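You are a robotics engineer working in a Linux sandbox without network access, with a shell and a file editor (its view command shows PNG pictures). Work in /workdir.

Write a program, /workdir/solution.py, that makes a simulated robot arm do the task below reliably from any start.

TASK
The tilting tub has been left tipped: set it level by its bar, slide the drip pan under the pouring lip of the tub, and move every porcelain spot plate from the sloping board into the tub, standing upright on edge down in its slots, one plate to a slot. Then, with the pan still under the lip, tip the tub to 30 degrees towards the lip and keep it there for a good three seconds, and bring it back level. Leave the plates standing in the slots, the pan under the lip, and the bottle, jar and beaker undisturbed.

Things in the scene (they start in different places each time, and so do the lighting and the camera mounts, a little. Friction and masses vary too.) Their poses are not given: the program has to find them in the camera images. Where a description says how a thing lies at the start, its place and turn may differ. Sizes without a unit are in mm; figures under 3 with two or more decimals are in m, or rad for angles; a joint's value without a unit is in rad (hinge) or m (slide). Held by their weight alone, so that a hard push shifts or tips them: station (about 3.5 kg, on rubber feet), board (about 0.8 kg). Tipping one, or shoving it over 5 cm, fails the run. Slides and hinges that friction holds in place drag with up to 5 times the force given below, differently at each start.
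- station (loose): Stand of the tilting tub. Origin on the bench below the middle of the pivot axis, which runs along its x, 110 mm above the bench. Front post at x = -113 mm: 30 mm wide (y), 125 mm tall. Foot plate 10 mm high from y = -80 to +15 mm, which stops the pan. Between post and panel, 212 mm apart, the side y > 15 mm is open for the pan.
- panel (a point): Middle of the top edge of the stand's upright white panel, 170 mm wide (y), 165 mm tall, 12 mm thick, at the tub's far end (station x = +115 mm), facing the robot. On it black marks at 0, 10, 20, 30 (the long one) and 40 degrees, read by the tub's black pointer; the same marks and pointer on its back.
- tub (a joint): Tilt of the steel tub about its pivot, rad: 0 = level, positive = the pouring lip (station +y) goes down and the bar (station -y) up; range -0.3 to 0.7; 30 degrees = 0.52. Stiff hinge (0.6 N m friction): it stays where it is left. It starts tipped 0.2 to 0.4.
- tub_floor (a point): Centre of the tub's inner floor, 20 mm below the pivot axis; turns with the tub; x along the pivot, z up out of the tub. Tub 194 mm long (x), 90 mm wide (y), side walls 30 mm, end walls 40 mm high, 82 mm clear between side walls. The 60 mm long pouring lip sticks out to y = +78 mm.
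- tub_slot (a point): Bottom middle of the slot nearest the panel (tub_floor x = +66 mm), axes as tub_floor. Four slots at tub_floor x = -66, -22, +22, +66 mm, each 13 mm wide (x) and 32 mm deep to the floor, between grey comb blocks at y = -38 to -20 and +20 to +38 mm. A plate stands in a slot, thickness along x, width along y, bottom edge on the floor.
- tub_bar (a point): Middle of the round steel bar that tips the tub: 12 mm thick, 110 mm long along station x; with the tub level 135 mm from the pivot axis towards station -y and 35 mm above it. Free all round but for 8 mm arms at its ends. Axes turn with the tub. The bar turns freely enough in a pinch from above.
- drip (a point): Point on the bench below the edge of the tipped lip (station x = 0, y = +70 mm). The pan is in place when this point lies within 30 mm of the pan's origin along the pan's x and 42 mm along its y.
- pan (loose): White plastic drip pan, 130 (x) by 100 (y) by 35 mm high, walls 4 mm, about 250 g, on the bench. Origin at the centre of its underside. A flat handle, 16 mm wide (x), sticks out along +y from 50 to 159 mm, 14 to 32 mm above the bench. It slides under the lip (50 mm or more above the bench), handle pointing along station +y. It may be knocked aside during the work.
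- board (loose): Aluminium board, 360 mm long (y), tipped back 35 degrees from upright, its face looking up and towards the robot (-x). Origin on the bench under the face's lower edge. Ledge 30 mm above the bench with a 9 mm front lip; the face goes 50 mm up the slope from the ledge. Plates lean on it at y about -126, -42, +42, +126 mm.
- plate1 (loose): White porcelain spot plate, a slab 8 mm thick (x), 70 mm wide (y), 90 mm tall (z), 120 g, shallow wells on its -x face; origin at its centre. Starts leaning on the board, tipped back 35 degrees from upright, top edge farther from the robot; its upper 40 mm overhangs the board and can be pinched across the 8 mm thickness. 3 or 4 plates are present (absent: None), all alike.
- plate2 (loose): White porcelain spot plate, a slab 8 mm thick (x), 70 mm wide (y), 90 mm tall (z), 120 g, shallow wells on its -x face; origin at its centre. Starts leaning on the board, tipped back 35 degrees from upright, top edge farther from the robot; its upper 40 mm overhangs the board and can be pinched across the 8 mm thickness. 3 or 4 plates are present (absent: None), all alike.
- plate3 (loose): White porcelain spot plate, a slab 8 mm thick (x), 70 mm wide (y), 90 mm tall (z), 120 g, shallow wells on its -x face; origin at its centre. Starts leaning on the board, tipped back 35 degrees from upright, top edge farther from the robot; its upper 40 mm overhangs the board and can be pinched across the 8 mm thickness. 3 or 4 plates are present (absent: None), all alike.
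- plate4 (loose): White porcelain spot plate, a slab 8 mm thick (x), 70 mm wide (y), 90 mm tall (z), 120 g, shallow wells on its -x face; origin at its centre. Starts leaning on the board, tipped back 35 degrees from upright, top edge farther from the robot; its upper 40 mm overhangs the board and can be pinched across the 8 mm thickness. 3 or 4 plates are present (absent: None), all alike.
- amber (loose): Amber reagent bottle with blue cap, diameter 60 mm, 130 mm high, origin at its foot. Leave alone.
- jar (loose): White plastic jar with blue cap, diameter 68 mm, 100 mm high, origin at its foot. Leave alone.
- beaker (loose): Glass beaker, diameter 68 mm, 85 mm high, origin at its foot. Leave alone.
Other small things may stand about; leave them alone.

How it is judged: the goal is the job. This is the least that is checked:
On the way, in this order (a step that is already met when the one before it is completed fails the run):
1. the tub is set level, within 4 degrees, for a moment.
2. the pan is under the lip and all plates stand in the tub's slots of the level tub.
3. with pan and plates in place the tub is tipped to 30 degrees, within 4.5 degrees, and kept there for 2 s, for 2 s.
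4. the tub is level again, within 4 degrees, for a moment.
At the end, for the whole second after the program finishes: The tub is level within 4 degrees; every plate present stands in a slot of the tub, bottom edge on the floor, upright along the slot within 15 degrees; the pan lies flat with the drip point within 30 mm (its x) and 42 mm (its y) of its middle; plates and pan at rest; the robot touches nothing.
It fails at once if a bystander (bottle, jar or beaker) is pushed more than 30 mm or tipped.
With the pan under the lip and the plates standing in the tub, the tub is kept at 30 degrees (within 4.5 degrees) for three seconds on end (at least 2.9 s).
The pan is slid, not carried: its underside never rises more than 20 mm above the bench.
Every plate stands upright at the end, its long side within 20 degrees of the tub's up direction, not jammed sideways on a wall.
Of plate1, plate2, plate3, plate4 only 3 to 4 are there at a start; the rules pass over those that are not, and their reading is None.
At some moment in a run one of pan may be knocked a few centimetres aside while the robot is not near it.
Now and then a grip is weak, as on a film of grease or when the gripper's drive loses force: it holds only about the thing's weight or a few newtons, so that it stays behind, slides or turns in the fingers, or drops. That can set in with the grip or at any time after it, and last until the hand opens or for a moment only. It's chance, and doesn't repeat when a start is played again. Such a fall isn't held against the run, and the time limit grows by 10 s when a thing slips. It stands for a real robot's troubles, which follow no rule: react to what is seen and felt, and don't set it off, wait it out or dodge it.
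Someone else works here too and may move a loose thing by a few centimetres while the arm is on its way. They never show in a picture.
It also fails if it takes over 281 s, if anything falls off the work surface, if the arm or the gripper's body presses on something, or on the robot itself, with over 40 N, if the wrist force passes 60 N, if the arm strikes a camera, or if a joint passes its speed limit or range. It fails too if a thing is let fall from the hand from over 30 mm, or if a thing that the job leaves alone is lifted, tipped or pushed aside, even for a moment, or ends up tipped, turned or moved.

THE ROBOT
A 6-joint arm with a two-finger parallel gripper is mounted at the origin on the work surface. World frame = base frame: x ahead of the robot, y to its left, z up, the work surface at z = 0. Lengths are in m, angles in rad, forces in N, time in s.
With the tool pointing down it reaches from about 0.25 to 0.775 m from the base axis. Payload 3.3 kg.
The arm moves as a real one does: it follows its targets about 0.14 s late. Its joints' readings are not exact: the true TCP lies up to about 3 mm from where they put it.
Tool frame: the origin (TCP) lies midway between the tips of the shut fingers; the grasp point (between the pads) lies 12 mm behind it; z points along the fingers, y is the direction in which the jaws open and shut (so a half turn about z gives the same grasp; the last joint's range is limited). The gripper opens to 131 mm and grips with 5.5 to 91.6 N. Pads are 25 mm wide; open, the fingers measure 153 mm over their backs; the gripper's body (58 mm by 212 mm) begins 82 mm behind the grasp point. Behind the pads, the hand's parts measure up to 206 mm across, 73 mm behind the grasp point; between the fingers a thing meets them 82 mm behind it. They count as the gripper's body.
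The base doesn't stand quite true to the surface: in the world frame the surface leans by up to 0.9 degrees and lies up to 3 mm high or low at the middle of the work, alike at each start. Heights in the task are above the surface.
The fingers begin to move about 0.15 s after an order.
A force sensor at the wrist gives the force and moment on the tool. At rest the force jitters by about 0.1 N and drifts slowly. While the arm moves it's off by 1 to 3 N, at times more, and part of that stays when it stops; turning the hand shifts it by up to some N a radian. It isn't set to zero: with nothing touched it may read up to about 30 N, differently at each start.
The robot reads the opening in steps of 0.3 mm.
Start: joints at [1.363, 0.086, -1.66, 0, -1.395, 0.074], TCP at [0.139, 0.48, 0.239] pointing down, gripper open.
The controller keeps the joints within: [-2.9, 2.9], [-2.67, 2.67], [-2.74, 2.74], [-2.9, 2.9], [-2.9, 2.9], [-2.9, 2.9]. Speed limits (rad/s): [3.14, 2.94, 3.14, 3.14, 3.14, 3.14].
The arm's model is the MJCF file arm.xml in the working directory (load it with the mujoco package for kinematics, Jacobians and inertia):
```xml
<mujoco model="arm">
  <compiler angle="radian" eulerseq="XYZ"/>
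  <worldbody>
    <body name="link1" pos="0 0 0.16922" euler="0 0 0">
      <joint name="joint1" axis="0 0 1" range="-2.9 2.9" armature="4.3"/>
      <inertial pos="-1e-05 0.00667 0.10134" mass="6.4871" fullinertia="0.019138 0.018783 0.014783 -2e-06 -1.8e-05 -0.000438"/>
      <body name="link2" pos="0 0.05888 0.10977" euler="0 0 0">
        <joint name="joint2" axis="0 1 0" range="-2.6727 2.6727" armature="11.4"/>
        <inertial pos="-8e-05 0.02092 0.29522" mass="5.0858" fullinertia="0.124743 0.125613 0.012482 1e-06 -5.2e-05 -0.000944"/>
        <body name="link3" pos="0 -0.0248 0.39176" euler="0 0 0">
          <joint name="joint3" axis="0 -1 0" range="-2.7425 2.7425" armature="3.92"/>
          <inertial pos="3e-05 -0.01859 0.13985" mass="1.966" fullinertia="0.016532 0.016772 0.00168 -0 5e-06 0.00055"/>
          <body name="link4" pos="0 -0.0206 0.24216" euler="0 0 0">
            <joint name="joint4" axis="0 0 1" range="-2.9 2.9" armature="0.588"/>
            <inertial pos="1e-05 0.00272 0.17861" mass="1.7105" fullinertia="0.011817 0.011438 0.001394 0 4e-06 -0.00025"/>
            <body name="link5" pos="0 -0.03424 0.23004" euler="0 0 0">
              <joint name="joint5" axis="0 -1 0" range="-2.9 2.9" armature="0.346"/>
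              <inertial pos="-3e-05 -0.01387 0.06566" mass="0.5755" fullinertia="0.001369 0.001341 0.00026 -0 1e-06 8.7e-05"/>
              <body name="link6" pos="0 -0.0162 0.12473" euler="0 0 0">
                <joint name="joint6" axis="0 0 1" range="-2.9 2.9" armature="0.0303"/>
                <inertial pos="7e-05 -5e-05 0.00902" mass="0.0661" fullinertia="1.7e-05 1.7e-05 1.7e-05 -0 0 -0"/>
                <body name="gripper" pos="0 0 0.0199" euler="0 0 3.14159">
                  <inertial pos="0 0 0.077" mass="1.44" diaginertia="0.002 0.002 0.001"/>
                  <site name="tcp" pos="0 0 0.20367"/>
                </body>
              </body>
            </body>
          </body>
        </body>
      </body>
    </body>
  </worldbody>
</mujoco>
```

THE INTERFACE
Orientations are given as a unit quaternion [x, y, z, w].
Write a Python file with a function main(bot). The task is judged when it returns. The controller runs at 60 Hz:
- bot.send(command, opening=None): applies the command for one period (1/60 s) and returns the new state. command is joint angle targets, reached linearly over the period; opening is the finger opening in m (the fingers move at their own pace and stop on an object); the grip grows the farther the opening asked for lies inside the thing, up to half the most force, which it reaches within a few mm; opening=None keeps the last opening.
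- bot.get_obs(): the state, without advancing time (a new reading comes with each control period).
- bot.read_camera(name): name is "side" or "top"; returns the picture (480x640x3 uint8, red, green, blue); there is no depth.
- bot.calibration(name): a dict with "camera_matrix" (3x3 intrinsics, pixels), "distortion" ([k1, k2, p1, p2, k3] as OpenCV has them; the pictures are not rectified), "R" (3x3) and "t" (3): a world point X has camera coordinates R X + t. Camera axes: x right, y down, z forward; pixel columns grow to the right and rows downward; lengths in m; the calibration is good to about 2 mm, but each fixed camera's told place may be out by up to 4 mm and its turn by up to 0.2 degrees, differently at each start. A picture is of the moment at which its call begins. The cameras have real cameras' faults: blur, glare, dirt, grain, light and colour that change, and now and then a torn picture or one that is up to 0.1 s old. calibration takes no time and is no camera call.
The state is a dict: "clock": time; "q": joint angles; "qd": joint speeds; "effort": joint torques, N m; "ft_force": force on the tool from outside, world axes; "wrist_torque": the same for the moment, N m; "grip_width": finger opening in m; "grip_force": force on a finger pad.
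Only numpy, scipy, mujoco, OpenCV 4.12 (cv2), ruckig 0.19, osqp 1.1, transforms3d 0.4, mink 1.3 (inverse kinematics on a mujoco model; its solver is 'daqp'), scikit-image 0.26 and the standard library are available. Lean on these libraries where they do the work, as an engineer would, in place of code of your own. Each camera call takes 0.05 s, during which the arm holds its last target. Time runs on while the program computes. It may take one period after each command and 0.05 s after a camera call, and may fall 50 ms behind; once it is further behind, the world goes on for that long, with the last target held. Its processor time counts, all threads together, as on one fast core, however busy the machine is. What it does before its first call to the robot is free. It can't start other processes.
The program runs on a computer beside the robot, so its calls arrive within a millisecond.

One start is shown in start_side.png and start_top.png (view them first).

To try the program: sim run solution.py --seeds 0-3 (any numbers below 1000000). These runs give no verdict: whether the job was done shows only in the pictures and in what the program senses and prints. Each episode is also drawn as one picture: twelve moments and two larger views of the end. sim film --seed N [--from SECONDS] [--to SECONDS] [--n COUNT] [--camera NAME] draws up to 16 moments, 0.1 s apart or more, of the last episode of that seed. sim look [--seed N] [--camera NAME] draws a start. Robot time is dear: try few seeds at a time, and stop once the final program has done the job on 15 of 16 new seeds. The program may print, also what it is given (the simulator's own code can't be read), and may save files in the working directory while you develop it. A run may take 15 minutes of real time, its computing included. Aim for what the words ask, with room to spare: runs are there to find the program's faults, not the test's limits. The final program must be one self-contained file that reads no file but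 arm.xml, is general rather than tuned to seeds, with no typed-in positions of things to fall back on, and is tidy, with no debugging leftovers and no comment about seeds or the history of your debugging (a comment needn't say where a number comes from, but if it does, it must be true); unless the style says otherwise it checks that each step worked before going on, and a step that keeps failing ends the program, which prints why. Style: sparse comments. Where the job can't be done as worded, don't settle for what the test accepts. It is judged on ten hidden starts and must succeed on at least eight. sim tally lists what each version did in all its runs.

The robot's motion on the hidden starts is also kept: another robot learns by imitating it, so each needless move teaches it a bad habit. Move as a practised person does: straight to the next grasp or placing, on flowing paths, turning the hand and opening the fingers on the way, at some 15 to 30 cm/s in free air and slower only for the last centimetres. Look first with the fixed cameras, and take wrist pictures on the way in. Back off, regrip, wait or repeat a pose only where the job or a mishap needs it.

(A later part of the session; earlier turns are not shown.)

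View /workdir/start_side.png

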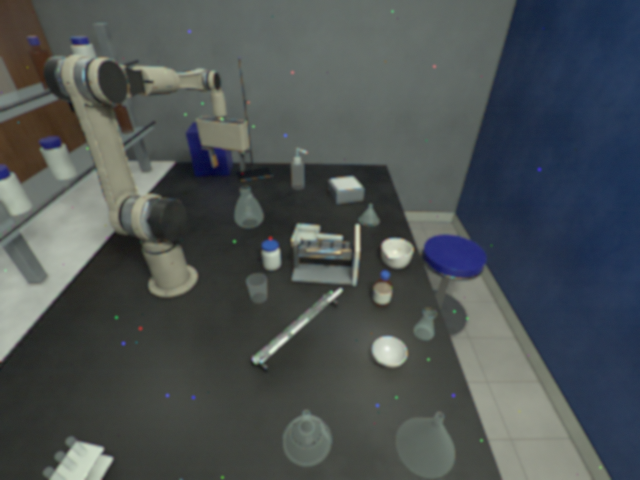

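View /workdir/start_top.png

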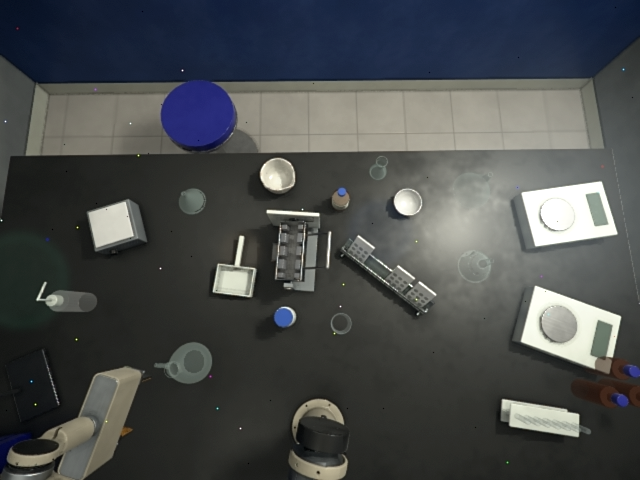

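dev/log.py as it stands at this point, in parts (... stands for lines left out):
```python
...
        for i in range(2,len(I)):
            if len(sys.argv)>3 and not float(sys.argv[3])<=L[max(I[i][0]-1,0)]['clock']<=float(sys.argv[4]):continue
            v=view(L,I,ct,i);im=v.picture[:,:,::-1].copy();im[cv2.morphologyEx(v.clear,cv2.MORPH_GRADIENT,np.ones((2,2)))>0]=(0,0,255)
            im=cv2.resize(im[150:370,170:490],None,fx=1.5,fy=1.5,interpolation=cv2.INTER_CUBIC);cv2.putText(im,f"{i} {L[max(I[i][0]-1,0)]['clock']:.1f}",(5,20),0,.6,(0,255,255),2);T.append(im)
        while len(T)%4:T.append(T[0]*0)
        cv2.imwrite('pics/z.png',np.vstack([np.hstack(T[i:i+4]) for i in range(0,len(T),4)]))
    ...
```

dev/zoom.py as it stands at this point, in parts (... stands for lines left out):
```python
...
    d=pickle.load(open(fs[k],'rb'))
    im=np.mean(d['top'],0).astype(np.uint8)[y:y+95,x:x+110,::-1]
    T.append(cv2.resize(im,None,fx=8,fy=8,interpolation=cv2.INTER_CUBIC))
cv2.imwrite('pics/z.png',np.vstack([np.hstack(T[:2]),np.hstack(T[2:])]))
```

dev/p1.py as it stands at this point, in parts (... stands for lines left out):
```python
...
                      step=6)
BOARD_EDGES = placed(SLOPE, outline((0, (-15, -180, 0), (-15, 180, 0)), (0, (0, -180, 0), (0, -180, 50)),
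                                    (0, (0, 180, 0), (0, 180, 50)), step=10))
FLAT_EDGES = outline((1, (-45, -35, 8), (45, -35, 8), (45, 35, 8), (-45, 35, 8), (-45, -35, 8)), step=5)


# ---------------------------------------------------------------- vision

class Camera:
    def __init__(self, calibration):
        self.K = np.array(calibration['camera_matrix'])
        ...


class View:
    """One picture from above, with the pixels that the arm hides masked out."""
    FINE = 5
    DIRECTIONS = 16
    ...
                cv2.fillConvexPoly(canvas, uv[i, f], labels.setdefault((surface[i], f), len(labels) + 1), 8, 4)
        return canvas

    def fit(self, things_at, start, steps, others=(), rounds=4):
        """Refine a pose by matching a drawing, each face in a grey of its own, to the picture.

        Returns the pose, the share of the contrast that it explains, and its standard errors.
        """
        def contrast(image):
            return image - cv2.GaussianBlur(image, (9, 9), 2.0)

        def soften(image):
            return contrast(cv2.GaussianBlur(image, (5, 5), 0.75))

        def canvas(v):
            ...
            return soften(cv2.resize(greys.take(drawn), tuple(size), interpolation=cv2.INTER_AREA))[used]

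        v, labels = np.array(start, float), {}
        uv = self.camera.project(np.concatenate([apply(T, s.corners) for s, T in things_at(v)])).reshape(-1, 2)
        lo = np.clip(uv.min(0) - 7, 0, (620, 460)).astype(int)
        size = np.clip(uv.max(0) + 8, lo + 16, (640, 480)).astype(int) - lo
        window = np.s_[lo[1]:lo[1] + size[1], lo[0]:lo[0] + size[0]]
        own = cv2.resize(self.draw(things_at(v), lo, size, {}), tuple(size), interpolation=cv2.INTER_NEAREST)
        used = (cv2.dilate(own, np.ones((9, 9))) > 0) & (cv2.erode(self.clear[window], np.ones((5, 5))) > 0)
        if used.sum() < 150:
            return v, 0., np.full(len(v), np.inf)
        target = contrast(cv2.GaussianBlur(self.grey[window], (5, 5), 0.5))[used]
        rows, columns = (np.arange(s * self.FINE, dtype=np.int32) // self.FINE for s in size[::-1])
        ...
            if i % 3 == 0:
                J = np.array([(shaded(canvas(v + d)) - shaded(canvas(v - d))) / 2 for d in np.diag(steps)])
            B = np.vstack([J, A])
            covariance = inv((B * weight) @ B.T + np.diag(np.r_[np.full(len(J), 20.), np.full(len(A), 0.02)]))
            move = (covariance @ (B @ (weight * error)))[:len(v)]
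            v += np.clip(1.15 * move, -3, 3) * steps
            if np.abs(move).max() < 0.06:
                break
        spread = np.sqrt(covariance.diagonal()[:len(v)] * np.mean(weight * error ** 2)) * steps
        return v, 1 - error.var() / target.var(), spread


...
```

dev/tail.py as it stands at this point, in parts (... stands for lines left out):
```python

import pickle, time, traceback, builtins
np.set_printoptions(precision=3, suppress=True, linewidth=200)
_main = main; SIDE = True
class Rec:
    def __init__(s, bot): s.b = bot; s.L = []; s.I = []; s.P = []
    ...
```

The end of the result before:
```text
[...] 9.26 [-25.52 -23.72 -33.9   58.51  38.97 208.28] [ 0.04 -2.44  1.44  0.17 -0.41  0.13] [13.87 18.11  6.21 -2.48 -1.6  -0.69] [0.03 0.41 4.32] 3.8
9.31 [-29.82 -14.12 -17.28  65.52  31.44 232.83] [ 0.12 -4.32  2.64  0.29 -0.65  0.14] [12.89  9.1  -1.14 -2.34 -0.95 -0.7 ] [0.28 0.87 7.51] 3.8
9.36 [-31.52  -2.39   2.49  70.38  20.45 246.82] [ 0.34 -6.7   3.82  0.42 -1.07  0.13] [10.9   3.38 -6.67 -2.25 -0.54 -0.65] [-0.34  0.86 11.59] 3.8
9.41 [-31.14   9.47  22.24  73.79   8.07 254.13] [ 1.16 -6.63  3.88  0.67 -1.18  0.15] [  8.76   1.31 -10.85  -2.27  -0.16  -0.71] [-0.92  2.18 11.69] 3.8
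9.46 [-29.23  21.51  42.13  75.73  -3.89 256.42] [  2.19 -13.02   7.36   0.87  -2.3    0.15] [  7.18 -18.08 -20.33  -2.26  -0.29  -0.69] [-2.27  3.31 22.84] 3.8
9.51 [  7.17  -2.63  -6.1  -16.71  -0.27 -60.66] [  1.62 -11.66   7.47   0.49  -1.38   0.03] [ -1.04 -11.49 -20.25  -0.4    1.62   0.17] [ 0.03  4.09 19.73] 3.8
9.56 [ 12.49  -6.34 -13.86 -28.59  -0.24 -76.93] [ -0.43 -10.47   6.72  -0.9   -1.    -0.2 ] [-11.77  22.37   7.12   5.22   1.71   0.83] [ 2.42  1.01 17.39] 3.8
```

```bash
cd /workdir; cat > dev/r.py <<'E'
import sys,pickle
sys.path.insert(0,'dev')
from log import *
rows=[]
for k in ('737.52','726.10','723.97'):
    L,I,P,ct,cs=load(k);S=[i for i in range(len(I)) if I[i][1]=='side'];T=[]
    for i in (S[0],S[3],S[4],S[-3]):
        v=view(L,I,cs,i);im=v.picture[:,:,::-1].copy();im[cv2.morphologyEx(v.clear,cv2.MORPH_GRADIENT,np.ones((2,2)))>0]=(0,0,255)
        im=cv2.resize(im[170:300,260:400],None,fx=3.3,fy=3.3,interpolation=cv2.INTER_CUBIC);cv2.putText(im,f"{i} {L[max(I[i][0]-1,0)]['clock']:.1f}",(5,20),0,.6,(0,255,255),2);T.append(im)
    rows.append(np.hstack(T))
cv2.imwrite('pics/z.png',np.vstack(rows))
E
python dev/r.py
```

View /workdir/pics/z.png

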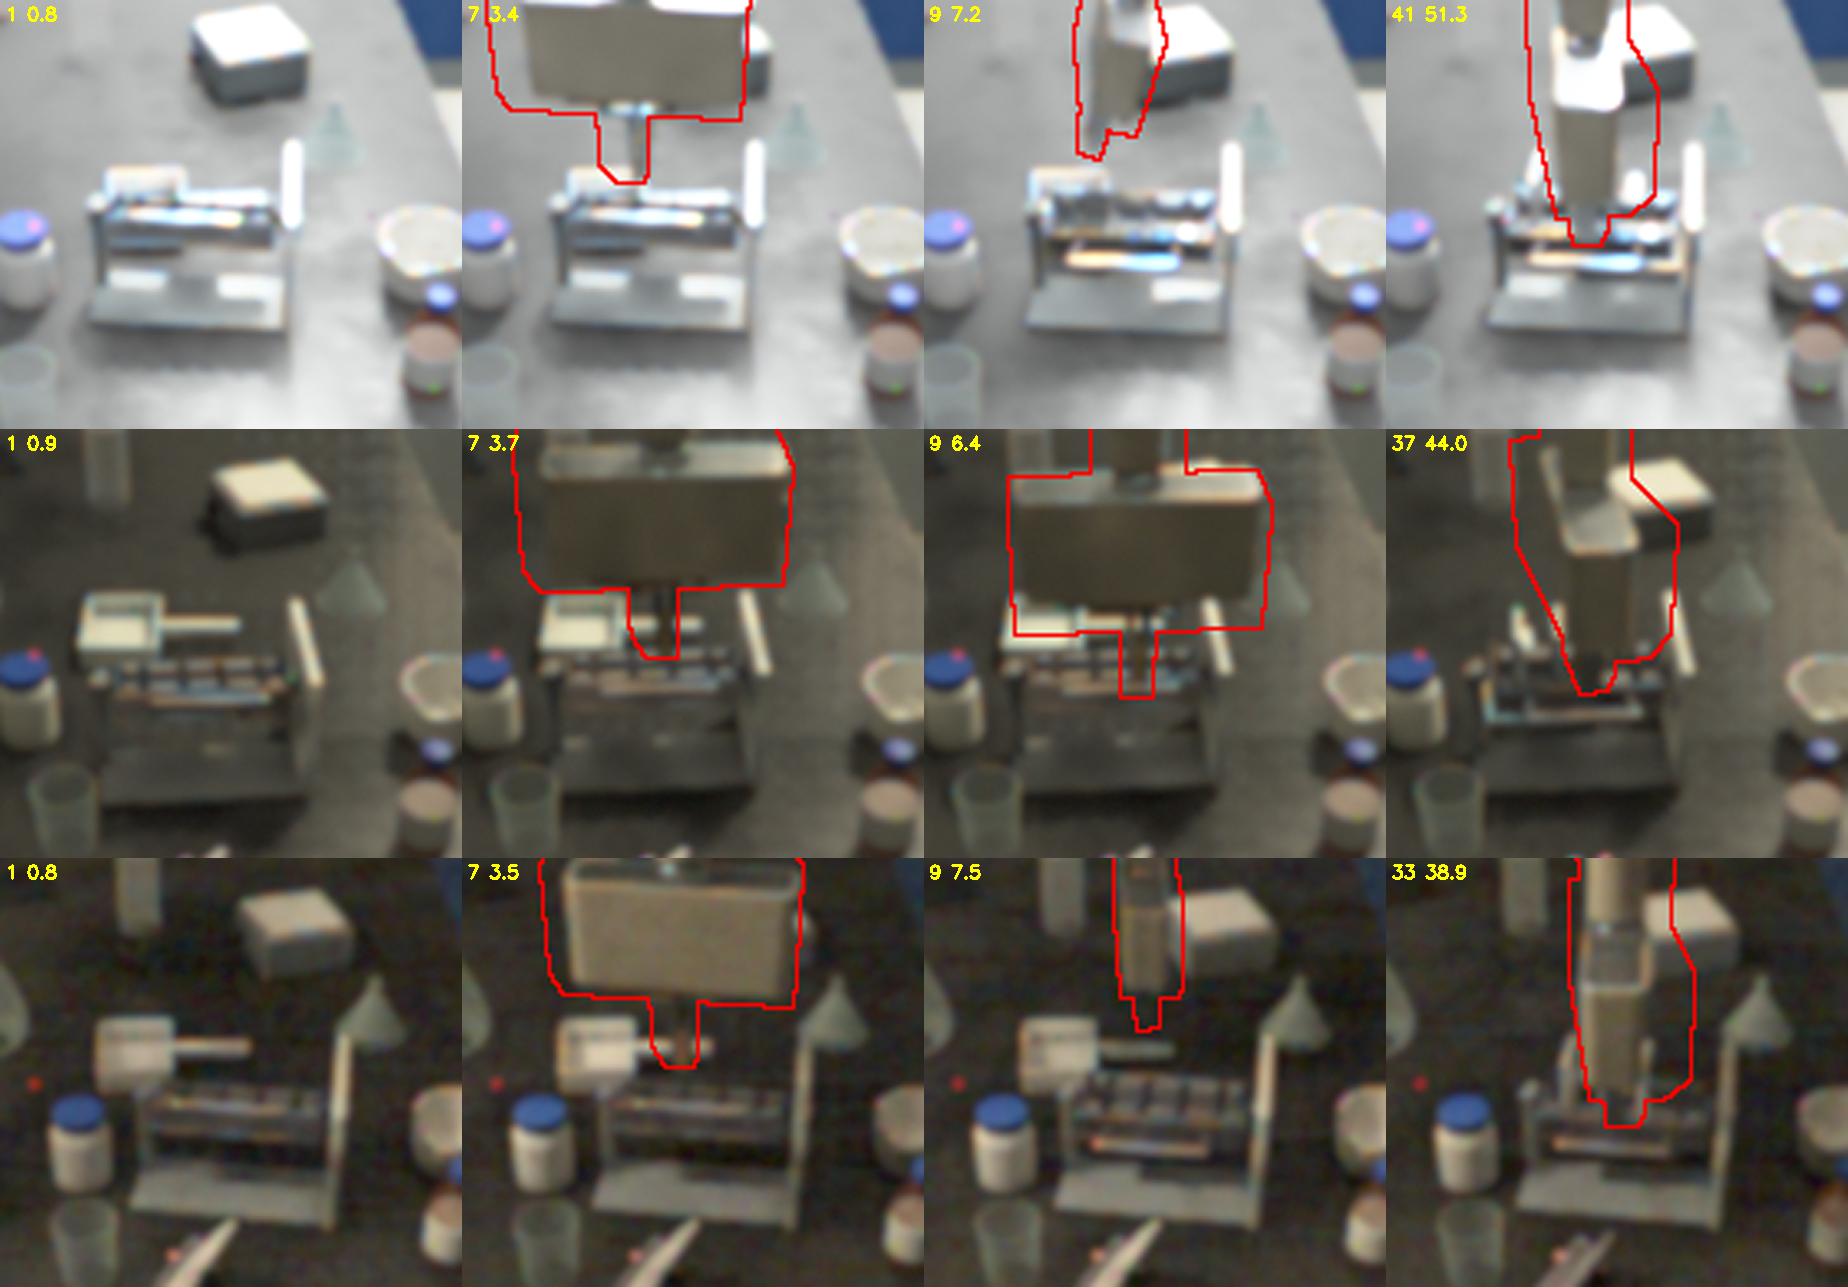

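```bash
cd /workdir; python - <<'E'
s=open('dev/p1.py').read()
s=s.replace('''    """One picture from above, with the pixels that the arm hides masked out."""''','''    """One picture, with the pixels that the arm hides masked out."""''')
s=s.replace('''        def contrast(image):
            return image - cv2.GaussianBlur(image, (9, 9), 2.0)

''','')
s=s.replace('''class Camera:''','''def contrast(image):
    return image - cv2.GaussianBlur(image, (9, 9), 2.0)


class Camera:''')
s=s.replace('''        uv = self.camera.project(np.concatenate([apply(T, s.corners) for s, T in things_at(v)])).reshape(-1, 2)
        lo = np.clip(uv.min(0) - 7, 0, (620, 460)).astype(int)
        size = np.clip(uv.max(0) + 8, lo + 16, (640, 480)).astype(int) - lo
        window = np.s_[lo[1]:lo[1] + size[1], lo[0]:lo[0] + size[0]]
        own = cv2.resize(self.draw(things_at(v), lo, size, {}), tuple(size), interpolation=cv2.INTER_NEAREST)
''','''        lo, size, window, own = self.silhouette(things_at(v), 7)
''')
s=s.replace('''    def fit(self,''','''    def silhouette(self, things, margin):
        """A window round the things (corner, size, slice), and the pixels in it that they cover."""
        uv = self.camera.project(np.concatenate([apply(T, s.corners) for s, T in things])).reshape(-1, 2)
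        lo = np.clip(uv.min(0) - margin, 0, (620, 460)).astype(int)
        size = np.clip(uv.max(0) + margin + 1, lo + 16, (640, 480)).astype(int) - lo
        own = cv2.resize(self.draw(things, lo, size, {}), tuple(size), interpolation=cv2.INTER_NEAREST)
        return lo, size, np.s_[lo[1]:lo[1] + size[1], lo[0]:lo[0] + size[0]], own

    def shift_since(self, earlier, things, centre):
        """How far the things have slid on the bench since an earlier view, if they clearly have."""
        def texture(view):
            image = contrast(cv2.GaussianBlur(np.sqrt(view.grey[window] + 10), (5, 5), 0.8))
            return cv2.resize(np.tanh(image / 0.3) * view.clear[window], None, fx=2, fy=2)

        n = 32
        _, _, window, own = self.silhouette(things, n // 2 + 3)
        template = texture(earlier) * cv2.resize(cv2.dilate(own, np.ones((5, 5))) > 0 and 1, None, fx=2, fy=2)
        score = cv2.matchTemplate(texture(self), template[n:-n, n:-n], cv2.TM_CCORR_NORMED)
        _, best, _, at = cv2.minMaxLoc(score)
        if best < max(0.3, score[n - 2:n + 3, n - 2:n + 3].max() + 0.05):
            return None
        return (self.camera.unproject(self.camera.project(centre) + (np.array(at) - n) / 2, centre[2]) - centre)[:2]

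    def fit(self,''').replace("cv2.resize(cv2.dilate(own, np.ones((5, 5))) > 0 and 1, None, fx=2, fy=2)","cv2.resize(cv2.dilate(own.clip(0, 1), np.ones((5, 5))), None, fx=2, fy=2)")
s=s.replace("FLAT_EDGES =","TOP_EDGES = outline((1, (-4, -35, 45), (4, -35, 45), (4, 35, 45), (-4, 35, 45), (-4, -35, 45)), step=4)\nFLAT_EDGES =")
open('dev/p1.py','w').write(s)

s=open('dev/p2.py').read()
a=s.index("    def pinch(");b=s.index("    def holding(")
s=s[:a]+'''    def pinch(self, thickness, squeeze):
        """Close gently on a thing, then let the arm rest where the thing has drawn it."""
        for _ in range(90):
            self.opening = max(thickness - squeeze, self.opening - 0.04 * DT)
            self.wait(DT)
            if self.opening <= thickness - squeeze and self.history[-4]['grip_width'] - self.width < 0.0004:
                if self.state['grip_force'] > 3:
                    break
        self.halt()
        if self.state['grip_force'] < 1 or abs(self.width - thickness) > 0.0035:
            raise Mishap(f'the fingers closed to {self.width / MM:.0f} mm, not {thickness / MM:.0f} mm')

'''+s[b:]
s=s.replace('''        width = self.width

        def check():
            if self.width < width - 0.0006 and self.state['grip_force'] < 0.5:
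''','''        def check():
            if max(s['grip_force'] for s in list(self.history)[-4:]) < 0.6 and self.width < self.opening + 0.0008:
''')
s=s.replace("def follow(self, path, speed, end=0.03, acceleration=0.8):","def follow(self, path, speed, end=0.03, acceleration=0.8, wrist=1.9):").replace("1.6, 1.6, 1.9)","1.6, 1.6, wrist)")
a=s.index("class Job:")
s=s[:a]+'''class Job:
    def __init__(self, bot):
        self.bot = bot
        self.arm = Arm(bot)
        self.cameras = {name: Camera(bot.calibration(name)) for name in ('top', 'side')}
        self.station = self.pan = self.board = None
        self.bottles = []
        self.plates = 0
        self.filled = []  # slots that hold a plate
        self.lying = []  # plates that have fallen
        self.pan_left = None
        self.last_side = None
        self.poured = False

    # Looking

    def look(self, name='top', pictures=1):
        hidden = self.arm.hulls()
        frames = [self.bot.read_camera(name) for _ in range(pictures)]
        return View(self.cameras[name], np.sort(frames, 0)[pictures // 2] if pictures > 1 else frames[0], hidden)

    def survey(self):
        view = self.look(pictures=3)
        side = self.look('side')
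        facing = [np.array([x, y, np.arctan2(y, x) + a]) for x, y in workspace() for a in np.arange(-.64, .65, .08)]
        score, station = find(view, station_edges, [np.r_[v, 0.3] for v in facing], 0.11)
        tilts = [np.r_[station[:3], t] for t in np.arange(0.15, 0.46, 0.05)]
        station = view.search(station_edges, tilts, 0.01)[0][1]
        self.station, match = view.fit(station_things, station, STATION_STEPS, rounds=7)
        if score < 0.3 or match < 0.4:
            raise Mishap('the station is not to be seen')
        self.last_side = side, self.station.copy()
        self.find_pan(view)
        _, board = find(view, board_edges, [np.r_[v, .126, .042, -.042, -.126] for v in facing], 0.11)
        board = np.r_[board[:3], plates_along(view, board)]
        self.plates = len(board) - 3
        if self.plates < 3:
            raise Mishap('fewer than three plates are to be seen')
        self.board = view.fit(board_things, board, board_steps(board))[0]
        self.bottles = bottles(view)

    def find_pan(self, view):
        beside = [np.r_[apply(planar(self.station), (x, y, 0))[:2], a]
                  for x in (-.1, .1) for y in (.15, .35) for a in np.arange(0, 2 * np.pi, .12)]
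        score, pan = find(view, pan_edges, beside, 0.11)
        if score < 0.3:
            raise Mishap('the pan is not to be seen')
        self.pan = self.fit_pan(view, pan)

    def fit_pan(self, view, start):
        return view.fit(pan_things, start, PAN_STEPS, self.loaded_station(self.station))[0]

    def loaded_station(self, v):
        return station_things(v) + [(BLANK, slot_pose(v, x)) for x in self.filled]

    def fit_station(self, view, start):
        return view.fit(self.loaded_station, start, STATION_STEPS, pan_things(self.pan))

    @staticmethod
    def displaced(view, edges_at, v, swing):
        """The thing's rough new pose if the picture shows that it has been moved."""
        seen = view.visible(edges_at(v)[:, :3]).mean()
        if seen < 0.2:
            return None
        staying = view.search(edges_at, [v], 0.004)[0][0]
        score, found = view.search(edges_at, around(v, np.linspace(-swing, swing, 15)), 0.06)[0]
        return found if score > 1.15 * staying + 0.02 and score > 0.3 * seen else None

    def check_station(self, view):
        found = self.displaced(view, station_edges, self.station, 0.2)
        if found is not None:
            fitted, match = self.fit_station(view, found)
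            if match > 0.5:
                self.station[:3] = fitted[:3]
                print('the station has been moved', self.station, match)  # DEV
                return True
        return False

    def check_station_from_side(self):
        """For when the arm hides the station from above."""
        (earlier, station), view = self.last_side, self.look('side')
        moved = view.shift_since(earlier, station_things(station), np.r_[station[:2], 0.11])
        if moved is None or np.linalg.norm(station[:2] + moved - self.station[:2]) < 0.008:
            return False
        self.station[:2] = station[:2] + moved
        print('the station has been moved (side)', self.station)  # DEV
        return True

    def check_pan(self, view):
        found = self.displaced(view, pan_edges, self.pan, 0.5)
        if found is not None:
            self.pan = self.fit_pan(view, found)
            print('the pan has been moved', self.pan, self.pan_offset())  # DEV
        return found is not None

    def check_board(self, view):
        found = self.displaced(view, board_edges, self.board, 0.2)
        if found is not None:
            self.board = view.fit(board_things, found, board_steps(found))[0]
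            print('the board has been moved', self.board)  # DEV
        return found is not None

    def measure_station(self, view):
        """Refine the station's pose if little of it is hidden, and take a tilt that is clearly seen."""
        self.check_station(view)
        if view.visible(station_edges(self.station)[:, :3]).mean() > 0.7:
            fitted, match = self.fit_station(view, self.station)
            print('  station', (fitted - self.station) * 1000, match)  # DEV
            if match > 0.5:
                self.station[:] = np.r_[fitted[:3], fitted[3] * (abs(fitted[3]) > TILT_SEEN)]

    def plate_in_slot(self, view, x):
        """How well the top edge of a plate shows over a slot, and how far it is off the slot's middle."""
        def edges(v):
            return placed(shift(*v[:2]) @ slot_pose(self.station, x), TOP_EDGES)

        def things(v):
            return [(BLANK, shift(*v) @ slot_pose(self.station, x))]

        score, off = view.search(edges, [np.zeros(2)], 0.014)[0]
        others = station_things(self.station) + [(BLANK, slot_pose(self.station, k)) for k in self.filled if k != x]
        off = view.fit(things, off, np.full(2, .0015), others, rounds=2)[0]
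        return score, rot(Z, -self.station[2])[:2, :2] @ off

    def correct_camera(self, offset):
        """Shift all that is seen by offset, to agree with what the arm has felt."""
        print('  camera offset', offset * 1000)  # DEV
        for camera in self.cameras.values():
            camera.T = camera.T @ shift(*-offset)
            camera.centre[:2] += offset
        for v in (self.station, self.last_side[1], self.pan, self.board, *self.bottles, *self.lying):
            v[:2] += offset

    def register_by_pan(self, view):
        """Where the hand left the pan, against where it is seen, gives the camera's error."""
        if self.pan_left is None or view.visible(pan_edges(self.pan)[:, :3]).mean() < 0.8:
            return
        (point, before, after), self.pan_left = self.pan_left, None
        seen = self.fit_pan(view, view.search(pan_edges, [self.pan], 0.015)[0][1])
        miss = (apply(planar(seen), point) - apply(planar(self.pan), point))[:2]
        # The pinch centred the pan across the jaws; along the pads the camera's error was carried along.
        M = np.outer(after, before) - np.eye(2)
        offset = np.linalg.solve(M.T @ M + 0.02 * np.eye(2), M.T @ miss)
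        print('  pan miss', miss * 1000, seen[2] - self.pan[2])  # DEV
        if np.linalg.norm(offset) < 0.012 and abs(seen[2] - self.pan[2]) < 0.06:
            self.pan = seen
            self.correct_camera(offset)

    def register_by_plate(self, view):
        """The plate last put in shows how well the hand is aimed at the slots."""
        score, off = self.plate_in_slot(view, self.filled[-1])
        print('  standing', score, off * 1000)  # DEV
        if score > STANDING and abs(off[0]) < 0.0035:
            self.correct_camera(-0.6 * off[0] * planar(self.station)[:2, 0])

    def take_stock(self):
        """Move the arm out of the camera's way and find everything afresh."""
        self.travel(pose(apply(planar(self.station), (-0.08, -0.24, 0.24)), rot(Z, self.station[2] - 0.9)) @ DOWN,
                    end=0.02)
        self.arm.settle()
        view = self.look(pictures=3)
        self.measure_station(view)
        self.check_pan(view)
        print('  stock', [self.plate_in_slot(view, x) for x in SLOTS], self.pan_offset())  # DEV

    # Moving

    def fixtures(self):
        S, T = planar(self.station), tub_pose(self.station)
        return [block(S, (109, 121), (-85, 85), (0, 165)), block(S, (-126, -103), (-15, 15), (0, 125)),
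                block(S, (-123, 109), (-80, 15), (0, 10)), block(T, (-97, 97), (-45, 45), (-24, 13)),
                block(T, (-33, 33), (45, 78), (-24, -10)), block(T, (-60, 60), (-141, -45), (0, 41)),
                *[block(shift(*p), (-35, 35), (-35, 35), (0, 100)) for p in self.bottles],
                *[block(slot_pose(self.station, x), (-8, 8), (-41, 41), (-45, 45)) for x in self.filled]]

    def travel(self, T, carried=None, end=0.07):
        blocks = self.fixtures() + [block(leaning_plate(self.board, y), (-4, 4), (-35, 35), (-45, 45))
                                    for y in self.board[3:]]
        points = HAND if carried is None else np.vstack([HAND, apply(carried, PLATE_POINTS)])
        with self.arm.feeling(14):
            self.arm.follow(arch(self.arm.aim, T, points, blocks), FREE_SPEED, end)

    def approach(self, target, moved, carried=None):
        """Go to target(), looking on the way in, and follow if the thing has been moved."""
        for _ in range(4):
            self.travel(target(), carried)
            self.arm.wait(0.1)
            if not moved():
                return
        raise Mishap('the thing keeps moving')

    def back_off(self):
        arm = self.arm
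        arm.wait(0.15)
        arm.release(max(arm.opening, arm.width + 0.012))
        arm.move(arm.aim @ shift(z=-0.02), 0.08, 0.08)
        arm.move(shift(z=0.03) @ arm.aim, 0.15, 0.15)

    # The tub

    def press_level(self):
        """Press the bar down with the shut fingertips until it is at its level height."""
        arm = self.arm

        def tip(tilt, above=0.):
            return pose(bar_position(self.station, tilt) + (0.006 + above) * Z, rot(Z, self.station[2])) @ DOWN

        arm.opening = 0.
        self.approach(lambda: tip(self.station[3], 0.025), self.check_station_from_side)
        arm.tare()
        pushes = []

        def note():
            pushes.append(arm.force[2])
            if np.linalg.norm(arm.force) > 35:
                arm.halt()
                raise Contact('the bar is stuck')

        with arm.watching(note):
            arm.move(tip(self.station[3], 0.005), 0.07, 0.04)
            arm.follow([tip(t) for t in np.linspace(self.station[3], -0.012, 12)], 0.045, 0.015, 0.15)
            arm.wait(0.35)
        print('  press', np.round(pushes[::6], 1), (arm.here - tip(0))[:3, 3] * 1000)  # DEV
        if np.median(pushes[-20:-5]) < 2:
            raise Mishap('the fingers missed the bar')
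        self.station[3] = 0.
        arm.move(tip(0, 0.015), 0.1, 0.1)

    def tilt_felt(self):
        """The tilt that the pinched bar's place across the jaws gives, however it has slid in them."""
        y = apply(inv(planar(self.station)), self.arm.here[:3, 3])[1]
        return np.arccos(min(1., -y / np.hypot(*BAR[1:]))) - np.arctan2(BAR[2], -BAR[1])

    def grip_bar(self):
        arm = self.arm

        def hand(above):
            return pose(bar_position(self.station, self.station[3]) + above * Z, rot(Z, self.station[2])) @ ACROSS

        arm.opening = 0.036
        self.approach(lambda: hand(0.02), self.check_station_from_side)
        with arm.feeling(7):
            arm.move(hand(-0.016), GRASP_SPEED, 0.03)
            arm.opening = 0.026
            arm.wait(0.25)
        arm.pinch(0.012, 0.005)
        arm.wait(0.15)
        across = planar(self.station)[:3, 1]
        self.correct_camera(across[:2] * (across @ (arm.here - hand(0))[:3, 3]))

    def swing(self, remaining):
        """Move the pinched bar round the pivot, giving way along its arms, until remaining() is used up."""
        arm, S, speed = self.arm, planar(self.station)[:3, :3], 0.
        sense = np.sign(remaining())
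        for _ in range(420):
            radial = S @ rot(X, -self.station[3]) @ BAR / np.linalg.norm(BAR)
            tangent = np.cross(radial, S[:, 0]) * sense
            left, strain = sense * remaining(), arm.force @ radial
            if left < 0.006:
                return
            if np.linalg.norm(arm.force) > 42:
                raise Mishap('the tub is stuck')
            wanted = np.clip(0.35 * left, 0.008, 0.055) * max(0., 1 - abs(strain) / 20)
            speed += np.clip(wanted - speed, -0.2 * DT, 0.2 * DT)
            arm.nudge((tangent * speed + radial * 0.001 * strain) * DT)
            self.station[3] = self.tilt_felt()
        raise Mishap('the tub did not follow the hand')

    def swing_level(self):
        # The bar rolls along a pad as it turns, so the hand has that much farther to go.
        tilt = self.station[3]
        level = self.arm.here[2, 3] + (bar_position(self.station, 0) - bar_position(self.station, tilt))[2] - 0.006 * tilt
        self.swing(lambda: (level - self.arm.here[2, 3]) / -BAR[1])
        self.arm.wait(0.1)
        print('  back', self.tilt_felt(), self.arm.force, (self.arm.here[2, 3] - level) * 1000)  # DEV
        self.station[3] = 0.

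    def hold_tipped(self):
        self.swing(lambda: POUR - self.tilt_felt())
        self.arm.wait(3.3)
        self.check_pan(self.look())
        print('  pour', self.tilt_felt(), self.arm.force, (self.arm.here[:3, 3] - bar_position(self.station, self.tilt_felt())) * 1000, self.look().fit(lambda v: self.loaded_station(np.r_[self.station[:3], v]), [.52], np.array([.025])))  # DEV
        self.poured = self.pan_in_place(0.004) and abs(self.tilt_felt() - POUR) < 0.04

    def work_bar(self, pour):
        arm = self.arm
        self.grip_bar()
        with arm.holding('bar'):
            if pour:
                self.hold_tipped()
            self.swing_level()
        arm.release(0.036)
        arm.move(shift(z=0.03) @ arm.aim, 0.15, 0.15)

    # The pan

    def pan_offset(self):
        return np.r_[apply(inv(planar(self.station)), np.r_[self.pan[:2], 0])[:2], wrap(self.pan[2] - self.station[2])]

    def pan_in_place(self, margin):
        x, y, yaw = self.pan_offset()
        drip = rot(Z, -yaw) @ (-x, 0.070 - y, 0)
        return abs(drip[0]) < 0.030 - margin and abs(drip[1]) < 0.042 - margin and abs(yaw) < 0.5

'''+s[s.index("    def plan_slide"):s.index("    def slide_pan")]+'''    def slide_pan(self):
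        arm = self.arm
        grasp = thickness = path = None

        def above():
            nonlocal grasp, thickness, path
            grasp, thickness, path = self.plan_slide()
            arm.opening = thickness + 0.028
            return shift(z=0.035) @ path[0] @ grasp

        def moved():
            view = self.look()
            return self.check_pan(view) | self.check_station(view)

        self.approach(above, moved)
        with arm.feeling(6):
            arm.move(path[0] @ grasp, GRASP_SPEED, 0.03)
            arm.opening = thickness + 0.016
            arm.wait(0.25)
        # A light pinch, eased up a little, lets the pan droop and slide on the bench without jamming.
        arm.pinch(thickness, 0.0004)
        print('  pan grip', arm.state['grip_force'], arm.width)  # DEV
        arm.tare()  # DEV
        F = []  # DEV
        arm.watchers.append(lambda: F.append(arm.force))  # DEV
        with arm.feeling(22):
            arm.follow(shift(z=0.003) @ path @ grasp, 0.15, 0.02, 0.3, wrist=1.0)
            arm.move(shift(z=0.0005) @ path[-1] @ grasp, 0.02)
            arm.wait(0.35)
        left = arm.here @ inv(grasp)
        arm.watchers.pop()  # DEV
        print('  left', (left - path[-1])[:3, 3] * 1000, arm.force, np.min(F, 0), np.max(F, 0), arm.state['grip_force'], arm.width)  # DEV
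        if arm.state['grip_force'] < 0.6:
            raise Mishap('the pan slipped out of the fingers')
        self.pan = np.r_[left[:2, 3], np.arctan2(left[1, 0], left[0, 0])]
        self.pan_left = grasp[:3, 3], path[0][:2, 1], path[-1][:2, 1]
        arm.release(thickness + 0.02)
        arm.move(shift(z=0.03) @ arm.aim, 0.15, 0.15)

    # The plates

'''+s[s.index("    def plate_grasp"):s.index("    def pick_plate")]+'''    def pick_plate(self):
        arm = self.arm
        grasp = None

        def plate():
            return leaning_plate(self.board, self.board[3])

        def above():
            nonlocal grasp
            grasp = self.plate_grasp(plate())
            return plate() @ shift(z=0.045) @ turn(Y, -0.2) @ shift(z=0.010) @ pose(R=grasp[:3, :3])

        def moved():
            view = self.look()
            self.register_by_pan(view)
            return self.check_board(view)

        arm.opening = 0.032
        self.approach(above, moved)
        with arm.feeling(6):
            arm.move(plate() @ shift(x=-0.0015) @ grasp, 0.07, 0.03)
            arm.opening = 0.02
            arm.wait(0.3)
        view = self.look()
        self.measure_station(view)
        self.check_pan(view)
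        if self.filled:
            self.register_by_plate(view)
        if self.station[3]:
            raise Mishap('the tub is not level')
        arm.tare()  # DEV
        arm.pinch(0.008, 0.002)
        start = arm.aim @ inv(grasp)
        print('  plate', apply(inv(plate()), start[:3, 3]) * 1000, arm.state['grip_force'], arm.width, arm.force)  # DEV
        self.board = np.delete(self.board, 3)
        with arm.holding('plate'), arm.feeling(14):
            arm.move(start @ shift(-0.001, 0, 0.016) @ grasp, 0.07, 0.07)
            arm.move(start @ shift(x=-0.006) @ turn(Y, -0.25) @ shift(z=0.045) @ grasp, 0.15, 0.15,
                     about=apply(inv(grasp), (0, 0, -0.045)))
        return grasp

    def insert_plate(self, grasp, x):
        arm = self.arm

        def hand(height, aside=0.):
            return slot_pose(self.station, x + aside) @ shift(z=height) @ grasp

        def height():
            return (arm.here - hand(0))[2, 3]

        with arm.holding('plate'):
            self.approach(lambda: hand(0.055), lambda: self.check_station(self.look()), inv(grasp))
            for aside in (0, .0035, -.0035, .007, -.007):
                if aside:
                    lift = height() + 0.005
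                    arm.move(shift(z=0.005) @ arm.aim, 0.04)
                    arm.move(hand(lift, aside), 0.03)
                    arm.wait(0.3)
                try:
                    with arm.feeling(5):
                        if not aside:
                            arm.move(hand(0.037), GRASP_SPEED, 0.02)
                        arm.move(hand(0.027, aside), 0.022, 0.022)
                        arm.move(hand(0.005, aside), 0.06, 0.02)
                        arm.move(hand(-0.007, aside), 0.018, 0.018)
                        arm.settle()
                except Contact:
                    arm.wait(0.05)
                print('  insert', aside, apply(inv(slot_pose(self.station, x)), (arm.here @ inv(grasp))[:3, 3]) * 1000, arm.force)  # DEV
                if height() < 0.024:
                    break
            else:
                raise Failure('the plate does not go into its slot')
        if aside:
            self.correct_camera(aside * planar(self.station)[:2, 0])
        self.filled.append(x)
        arm.opening = 0.02
        arm.wait(DT)
        self.last_side = self.look('side'), self.station.copy()
        arm.release(0.02)
        arm.move(shift(z=0.036) @ arm.aim, 0.15, 0.15)

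    def load_plate(self):
        grasp = self.pick_plate()
        self.insert_plate(grasp, [x for x in SLOTS[::-1] if x not in self.filled][0])

    # The whole

    def next_step(self):
        loaded = len(self.filled) == self.plates
        if loaded and not self.poured and self.pan_in_place(0.010):
            return 'pouring', lambda: self.work_bar(pour=True)
        if self.station[3] > 0:
            return 'levelling the tub', self.press_level
        if self.station[3] < 0:
            return 'levelling the tub', lambda: self.work_bar(pour=False)
        if (loaded or not self.filled) and not self.pan_in_place(0.010):
            return 'sliding the pan', self.slide_pan
        if not loaded:
            return f'loading plate {len(self.filled) + 1}', self.load_plate
        return None

    def run(self):
        self.survey()
        print(self.station, self.pan, self.board, self.bottles)  # DEV
        tries = collections.Counter()
        while step := self.next_step():
            name, act = step
            tries[name] += 1
            if tries[name] > 5:
                raise Failure(f'{name} keeps failing')
            try:
                act()
                if self.poured:
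                    self.take_stock()
            except Mishap as mishap:
                print(f'{name}: {mishap}')
                self.back_off()
                self.take_stock()
        print('Done.')


def main(bot):
    try:
        Job(bot).run()
    except (Failure, Mishap) as failure:
        print(f'Stopped: {failure}.')
'''
s=s.replace("FREE_SPEED = 0.28\n","FREE_SPEED = 0.28\nGRASP_SPEED = 0.055\nTILT_SEEN = 0.045\nSTANDING = 0.3\n")
open('dev/p2.py','w').write(s)
s=open('dev/p1.py').read()
s=s.replace("Returns the pose, the share of the contrast that it explains, and its standard errors.","Returns the pose and the share of the contrast that it explains.").replace("return v, 0., np.full(len(v), np.inf)","return v, 0.")
s=s.replace("        spread = np.sqrt(covariance.diagonal()[:len(v)] * np.mean(weight * error ** 2)) * steps\n","").replace("target.var(), spread","target.var()")
s=s.replace("""            covariance = inv((B * weight) @ B.T + np.diag(np.r_[np.full(len(J), 20.), np.full(len(A), 0.02)]))
            move = (covariance @ (B @ (weight * error)))[:len(v)]
""","""            damping = np.diag(np.r_[np.full(len(J), 20.), np.full(len(A), 0.02)])
            move = np.linalg.solve((B * weight) @ B.T + damping, B @ (weight * error))[:len(v)]
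""")
open('dev/p1.py','w').write(s)
s=open('dev/tail.py').read().replace("SIDE = True","SIDE = False");open('dev/tail.py','w').write(s)
E
sh dev/mk.sh; sim run dev/try.py --seeds 0-3
```

```text
seed 0: ran (62.69 s, 0.42 s of it while the program computed)
  peaks (forces smoothed over 0.04 s; joint_speed as a share of its limit): {'wrist_N': 22.96, 'joint_speed': 0.6}; upsets: ['pan knocked at 48.7 s']
  printed:
      0.00 [ 0.576  0.143 -0.15   0.372] [0.42  0.325 4.557] [ 0.445 -0.243 -0.719  0.127  0.04  -0.041 -0.124] [array([ 0.752, -0.057]), array([0.384, 0.124])]
      5.20   press [-1.  -1.5 -0.5 -0.1 -1.  -0.7 -0.6  2.4  7.4  7.8  8.   7.9  8.1  8.1  8.3  8.6  8.3  8.5  8.1  7.8] [-0.2   -2.165 -0.045]
      5.40   slide [-0.181  0.157 -1.577] 0.018 0.004 0.0 1
      8.85   pan grip 13.865477235567596 0.0038250000000000003
     11.35   left [-0.259  0.55   0.56 ] [-1.954  2.69  -2.8  ] [-2.794 -0.226 -3.38 ] [1.669 4.414 9.1  ] 14.491365605576902 0.0038250000000000003
     14.30   pan miss [7.076 3.511] -0.008562908637397781
     15.23   station [-0.26   0.269  0.753 17.554] 0.69249785
     15.82   plate [-2.475 -0.028 -0.088] 45.727391839027405 0.007905 [-1.535  1.193  2.456]
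     18.72   insert 0 [ 0.27   0.043 36.819] [-3.394  2.437 20.03 ]
     19.88   insert 0.0035 [ 4.815  0.829 37.076] [-3.721  4.038 22.809]
     21.98   insert -0.0035 [-3.533  0.479  5.032] [-3.651  3.424 23.746]
     21.98   camera offset [-3.461  0.52 ]
     25.22   station [ 0.212 -0.075 -0.144 13.106] 0.67706716
     25.22   standing 0.5792126 [ 1.553 -0.415]
     25.22   camera offset [-0.921  0.139]
     25.80   plate [-0.825  0.496  0.41 ] 45.78486979007721 0.007905 [ 0.401  0.161 -0.986]
     30.08   insert 0 [ 0.203  0.504 -1.266] [-4.019  2.185 17.148]
     33.53   station [ 0.269  0.137 -0.74  11.655] 0.6789723
     33.53   standing 0.59610873 [0.893 1.893]
     33.53   camera offset [-0.53  0.08]
     34.12   plate [-1.078  0.26   0.218] 45.796642899513245 0.007905 [ 0.301 -0.382 -0.903]
     38.68   insert 0 [ 0.182  0.505 -1.639] [-3.809  1.853 15.633]
     42.43   station [0.062 0.028 0.07  9.494] 0.6760367
     42.43   standing 0.5860218 [0.156 2.036]
     42.43   camera offset [-0.093  0.014]
     43.02   plate [-1.361  0.03   0.039] 45.79115688800812 0.007905 [ 0.017 -0.125 -0.851]
     47.97   insert 0 [ 0.172  0.519 -1.749] [-3.245  2.106 14.077]
     51.30   camera offset [-0.194 -1.284]
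     56.88 the pan has been moved [ 0.594  0.205 -0.148] [0.013 0.065 0.002]
     56.88   pour 0.5255277045020781 [-0.999 -7.742 -8.919] [ -0.609   0.092 -12.758] (array([0.536]), np.float32(0.66649306))
     59.48   back -0.029562307897750884 [-9.375  3.711 10.875] 0.0604199710745601
     61.18   stock [(np.float32(0.55136967), array([0.   , 0.004])), (np.float32(0.5580095), array([-0.   ,  0.011])), (np.float32(0.43301755), array([0.001, 0.006])), (np.float32(0.60275996), array([0.001, 0.006]))] [0.013 0.065 0.002]
     61.18 Done.
    data/run_1799219079.48.pkl
seed 1: ran (65.63 s, 0.51 s of it while the program computed)
  peaks (forces smoothed over 0.04 s; joint_speed as a share of its limit): {'wrist_N': 20.04, 'joint_speed': 0.6}; upsets: ['pan knocked at 39.9 s']
  printed:
      0.00 [0.516 0.194 0.134 0.269] [0.386 0.36  4.705] [ 0.51  -0.221 -0.607  0.126  0.04  -0.043 -0.123] [array([ 0.802, -0.083]), array([0.342, 0.117])]
      4.75   press [-0.8 -1.3 -0.3  0.  -0.5 -1.2 -1.1  5.2  7.1  7.1  7.4  7.7  7.7  8.2  8.   7.9  7.4] [ 0.265 -1.653 -0.213]
      4.95   slide [-0.107  0.182 -1.711] 0.018 0.004 0.0 1
      8.40   pan grip 13.448061794042587 0.0038250000000000003
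     10.85   left [-0.435  0.497  0.371] [ 1.703  1.073 -2.479] [-0.809 -0.603 -2.984] [ 2.528  1.577 13.289] 14.355947077274323 0.0038250000000000003
     13.92   pan miss [-3.186  8.897] -0.011238291101552611
     13.92   camera offset [ 2.853 -5.912]
     14.82   station [-0.427  0.286 -1.233  5.78 ] 0.7863495
     15.40   plate [-1.476  0.059 -0.03 ] 45.78019380569458 0.007905 [ 0.447  0.136 -0.943]
     19.62   insert 0 [ 0.298  0.407 -1.074] [-3.286  2.052 21.358]
     22.92   station [-0.036 -0.013  0.117  8.9  ] 0.7978127
     22.92   standing 0.637099 [-0.791  1.138]
     22.92   camera offset [0.471 0.063]
     23.50   plate [-1.73  -0.299 -0.357] 45.791139006614685 0.007905 [ 0.076 -0.207 -1.11 ]
     27.87   insert 0 [ 0.278  0.433 -1.437] [-2.913  2.226 20.017]
     31.37   station [-0.019  0.048  0.423  9.382] 0.8099726
     31.37   standing 0.67480993 [-0.175  1.248]
     31.37   camera offset [0.104 0.014]
     31.95   plate [-1.509 -0.054 -0.185] 45.78739285469055 0.007905 [ 0.103 -0.433 -1.34 ]
     36.53   insert 0 [ 0.276  0.429 -1.155] [-2.407  1.949 17.736]
     40.30   station [ 0.071  0.011 -0.25  13.486] 0.69798267
     40.30 the pan has been moved [0.479 0.25  0.139] [-0.031  0.066  0.006]
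     40.30   standing 0.6525601 [-0.697  1.227]
     40.30   camera offset [0.414 0.055]
     40.88   plate [-1.695 -0.312 -0.303] 45.78437268733978 0.007905 [ 0.094 -0.957 -1.111]
     45.83   insert 0 [ 0.319  0.413 -1.052] [-2.118  1.038 15.38 ]
     46.33   slide [-0.031  0.066  0.006] 0.018 0.016 -0.001655949126563925 1
     49.23   pan grip 11.104210317134857 0.016065000000000003
     50.30   left [-0.657 -0.267  1.029] [-0.143  0.317  0.51 ] [-1.476 -1.693 -2.77 ] [0.6   2.083 0.996] 14.279551953077316 0.01581
     54.35   camera offset [-0.123  0.921]
     59.78   pour 0.5254456859992276 [-4.356 -7.977 -8.013] [ -1.     -0.133 -13.946] (array([0.521]), np.float32(0.7809983))
     62.37   back -0.01908832190880269 [-12.673   0.945   8.834] -0.05167228206270913
     64.08   stock [(np.float32(0.5738099), array([0.001, 0.004])), (np.float32(0.6421124), array([-0.   ,  0.001])), (np.float32(0.6471645), array([-0.   ,  0.005])), (np.float32(0.59405845), array([-0.   ,  0.005]))] [-0.001  0.08  -0.001]
     64.08 Done.
    data/run_1799219078.97.pkl
seed 2: ran (71.57 s, 0.53 s of it while the program computed)
  peaks (forces smoothed over 0.04 s; joint_speed as a share of its limit): {'wrist_N': 18.5, 'joint_speed': 0.61}; upsets: ['station was moved 19 mm at 5.9 s', 'pan knocked at 47.3 s']
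  printed:
      0.00 [ 0.572  0.14  -0.128  0.324] [0.515 0.295 4.716] [ 0.453 -0.295 -0.808  0.13   0.042 -0.042] [array([ 0.841, -0.049]), array([0.366, 0.141])]
      5.12   press [-0.6 -0.8 -0.3  0.5  0.1 -0.4 -0.2  5.6  6.3  6.7  6.6  6.8  7.3  7.2  7.6  6.9  6.8  6.2  6.3] [-0.181 -2.113 -0.289]
      5.33   slide [-0.076  0.146 -1.439] 0.018 0.004 0.0 1
      7.06 the station has been moved [ 0.589  0.132 -0.126  0.   ] 0.7981187
      7.06   slide [-0.093  0.153 -1.442] 0.018 0.004 0.0 1
      8.82   pan grip 13.822581718609399 0.0038250000000000003
     11.03   left [-0.465  0.572 -0.005] [ 0.641  0.682 -2.027] [-0.729 -0.381 -2.892] [ 1.746  2.094 16.149] 14.294678965025014 0.0038250000000000003
     14.14   pan miss [ 7.066 -2.105] -0.006583173645797136
     14.14   camera offset [-7.737 -5.479]
     15.11   station [-0.185 -0.317 -0.926 11.747] 0.790896
     15.71   plate [-2.691 -0.06   0.051] 45.58552265167236 0.007905 [-1.164  1.682  4.553]
     19.77   insert 0 [0.323 0.383 1.487] [-0.972  0.127 13.135]
     23.16   station [-0.064  0.058 -0.052 13.89 ] 0.7983168
     23.16   standing 0.6580999 [-0.885  4.223]
     23.16   camera offset [ 0.527 -0.067]
     23.74   plate [-1.809 -0.358 -0.358] 45.79689860343933 0.007905 [ 0.199  0.008 -0.403]
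     27.44   insert 0 [ 0.757  0.254 24.842] [-1.881  2.017 16.168]
     28.51   insert 0.0035 [ 3.382  0.638 23.774] [-8.255  4.778 19.427]
     28.51   camera offset [ 3.472 -0.442]
     32.16   station [  0.125   0.106  -1.51  -25.809] 0.74339056
     32.16   standing 0.5834805 [6.36  0.399]
     32.76   plate [-2.625 -0.066 -0.006] 45.65655291080475 0.007905 [-1.33   1.532  3.933]
     36.39   insert 0 [ 0.231 -0.366 34.279] [-1.941 -0.558 11.919]
     37.56   insert 0.0035 [ 4.279  0.733 34.335] [-2.292 -2.333 19.596]
     39.62   insert -0.0035 [-3.56  0.44  2.66] [-1.076 -1.371 10.687]
     39.62   camera offset [-3.471  0.447]
     42.86   camera offset [0.115 0.896]
     48.33 the pan has been moved [ 0.631  0.184 -0.152] [ 0.042  0.063 -0.024]
     48.33   pour 0.5256088473018217 [-5.008 -4.851 -5.54 ] [-0.702  0.09  -9.146] (array([0.491]), np.float32(0.63022536))
     51.01   back -0.0016440477733680736 [-8.291  3.726  8.998] -0.030252917704864934
     51.46   slide [ 0.042  0.063 -0.024] 0.018 0.016 0.0 3
     54.86   pan grip 10.284043550491333 0.016065000000000003
     56.12   left [-0.189  2.149  1.69 ] [-0.298  0.441  0.385] [-1.322 -1.363 -3.106] [1.768 1.104 0.385] 14.296719431877136 0.01581
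     60.17   camera offset [-0.014 -0.111]
     65.67   pour 0.5253769329288649 [-4.875 -5.845 -6.732] [-0.611  0.079 -9.951] (array([0.491]), np.float32(0.49629724))
     68.31   back -0.017149676297696037 [-9.512  3.153  8.491] 0.11516650355195002
     70.01   station [ 0.087 -3.286 -2.978 14.967] 0.65318894
     70.01   stock [(np.float32(0.2822523), array([0.013, 0.002])), (np.float32(0.68424267), array([0.001, 0.004])), (np.float32(0.15760306), array([ 0.013, -0.015])), (np.float32(0.6623869), array([-0.001,  0.003]))] [-0.001  0.085  0.006]
     70.01 Done.
    data/run_1799219101.77.pkl
seed 3: ran (69.29 s, 0.61 s of it while the program computed)
  peaks (forces smoothed over 0.04 s; joint_speed as a share of its limit): {'wrist_N': 18.44, 'joint_speed': 0.6}; upsets: ['station was moved 25 mm at 2.8 s', 'pan knocked at 39.0 s']
  printed:
      0.00 [0.554 0.09  0.024 0.227] [0.455 0.355 4.663] [ 0.436 -0.281 -0.601  0.124  0.043 -0.128] [array([ 0.802, -0.065]), array([0.343, 0.149])]
      3.45 the station has been moved (side) [0.54  0.111 0.024 0.227]
      5.48   press [-0.6 -0.3  0.1 -0.1  0.   0.1 -0.7 -0.5  8.2  8.6  8.6  8.6  8.9  8.8  8.7  8.6] [ 0.129 -0.189  0.049]
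      5.68   slide [-0.08   0.247 -1.644] 0.018 0.016 0.0 1
      9.10   pan grip 11.619126945734024 0.016065000000000003
     11.75   left [-0.506  0.809  0.472] [-0.69   1.294 -0.113] [-1.446 -1.208 -2.218] [0.806 2.256 4.591] 14.277640879154205 0.01581
     14.60   pan miss [ 4.516 -0.564] -0.008770764696061991
     14.60   camera offset [-4.269 -3.462]
     15.57   station [ 1.224  1.509  3.289 22.546] 0.80435234
     16.15   plate [-1.992 -0.007 -0.074] 45.749128460884094 0.007905 [-0.246  0.526  1.12 ]
     20.07   insert 0 [0.278 0.374 0.682] [-3.612  1.646 18.907]
     23.23   station [-0.165 -0.007  1.717 18.13 ] 0.8053006
     23.23   standing 0.6255127 [-1.35   1.759]
     23.23   camera offset [0.809 0.023]
     23.82   plate [-2.025 -0.503 -0.487] 45.794291496276855 0.007905 [-0.099  0.097 -0.549]
     27.97   insert 0 [0.288 0.458 0.295] [-3.005  1.672 17.627]
     31.68   station [-0.09  -0.092 -0.335 23.305] 0.79424465
     31.68   standing 0.52817667 [-0.305  0.223]
     31.68   camera offset [0.183 0.005]
     32.27   plate [-1.77  -0.164 -0.219] 45.77617049217224 0.007905 [-0.45  -0.166 -0.084]
     37.07   insert 0 [0.285 0.433 0.731] [-3.12   1.331 15.407]
     40.30   camera offset [-0.056  1.961]
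     45.93 the pan has been moved [0.492 0.181 0.12 ] [-0.043  0.072  0.091]
     45.93   pour 0.5258023467583499 [ 4.561 -6.937 -7.6  ] [ -0.657  -0.019 -13.894] (array([0.498]), np.float32(0.74526584))
     48.57   back -0.008263270499286629 [-6.541  2.716 10.026] -0.06895815868551702
     49.02   slide [-0.043  0.072  0.091] 0.018 0.016 -0.0013830279702677865 1
     52.43   pan grip 11.981320828199387 0.016065000000000003
     53.67   left [-0.563 -0.162  1.259] [0.009 0.864 0.31 ] [-1.234 -0.903 -3.153] [0.662 0.864 0.411] 14.289838671684265 0.01581
     57.72   camera offset [ 0.011 -0.373]
     63.40   pour 0.5249581861377255 [ 5.304 -7.512 -7.836] [ -0.701  -0.02  -10.901] (array([0.483]), np.float32(0.80424744))
     66.00   back -0.007801253996756852 [-5.716  2.506  9.993] 0.017711929298669382
     67.70   station [ -0.554  -2.343 -13.771  31.94 ] 0.72412694
     67.70   stock [(np.float32(0.097019225), array([-0.   , -0.002])), (np.float32(0.5215199), array([-0.   ,  0.001])), (np.float32(0.625157), array([-0.   ,  0.004])), (np.float32(0.66064316), array([-0.002, -0.001]))] [-0.001  0.082  0.013]
     67.70 Done.
    data/run_1799219076.58.pkl
seed 0 drawn, picture: /workdir/pics/film_35_0.png
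seed 1 drawn, picture: /workdir/pics/film_35_1.png
seed 2 drawn, picture: /workdir/pics/film_35_2.png
seed 3 drawn, picture: /workdir/pics/film_35_3.png
4 run
```

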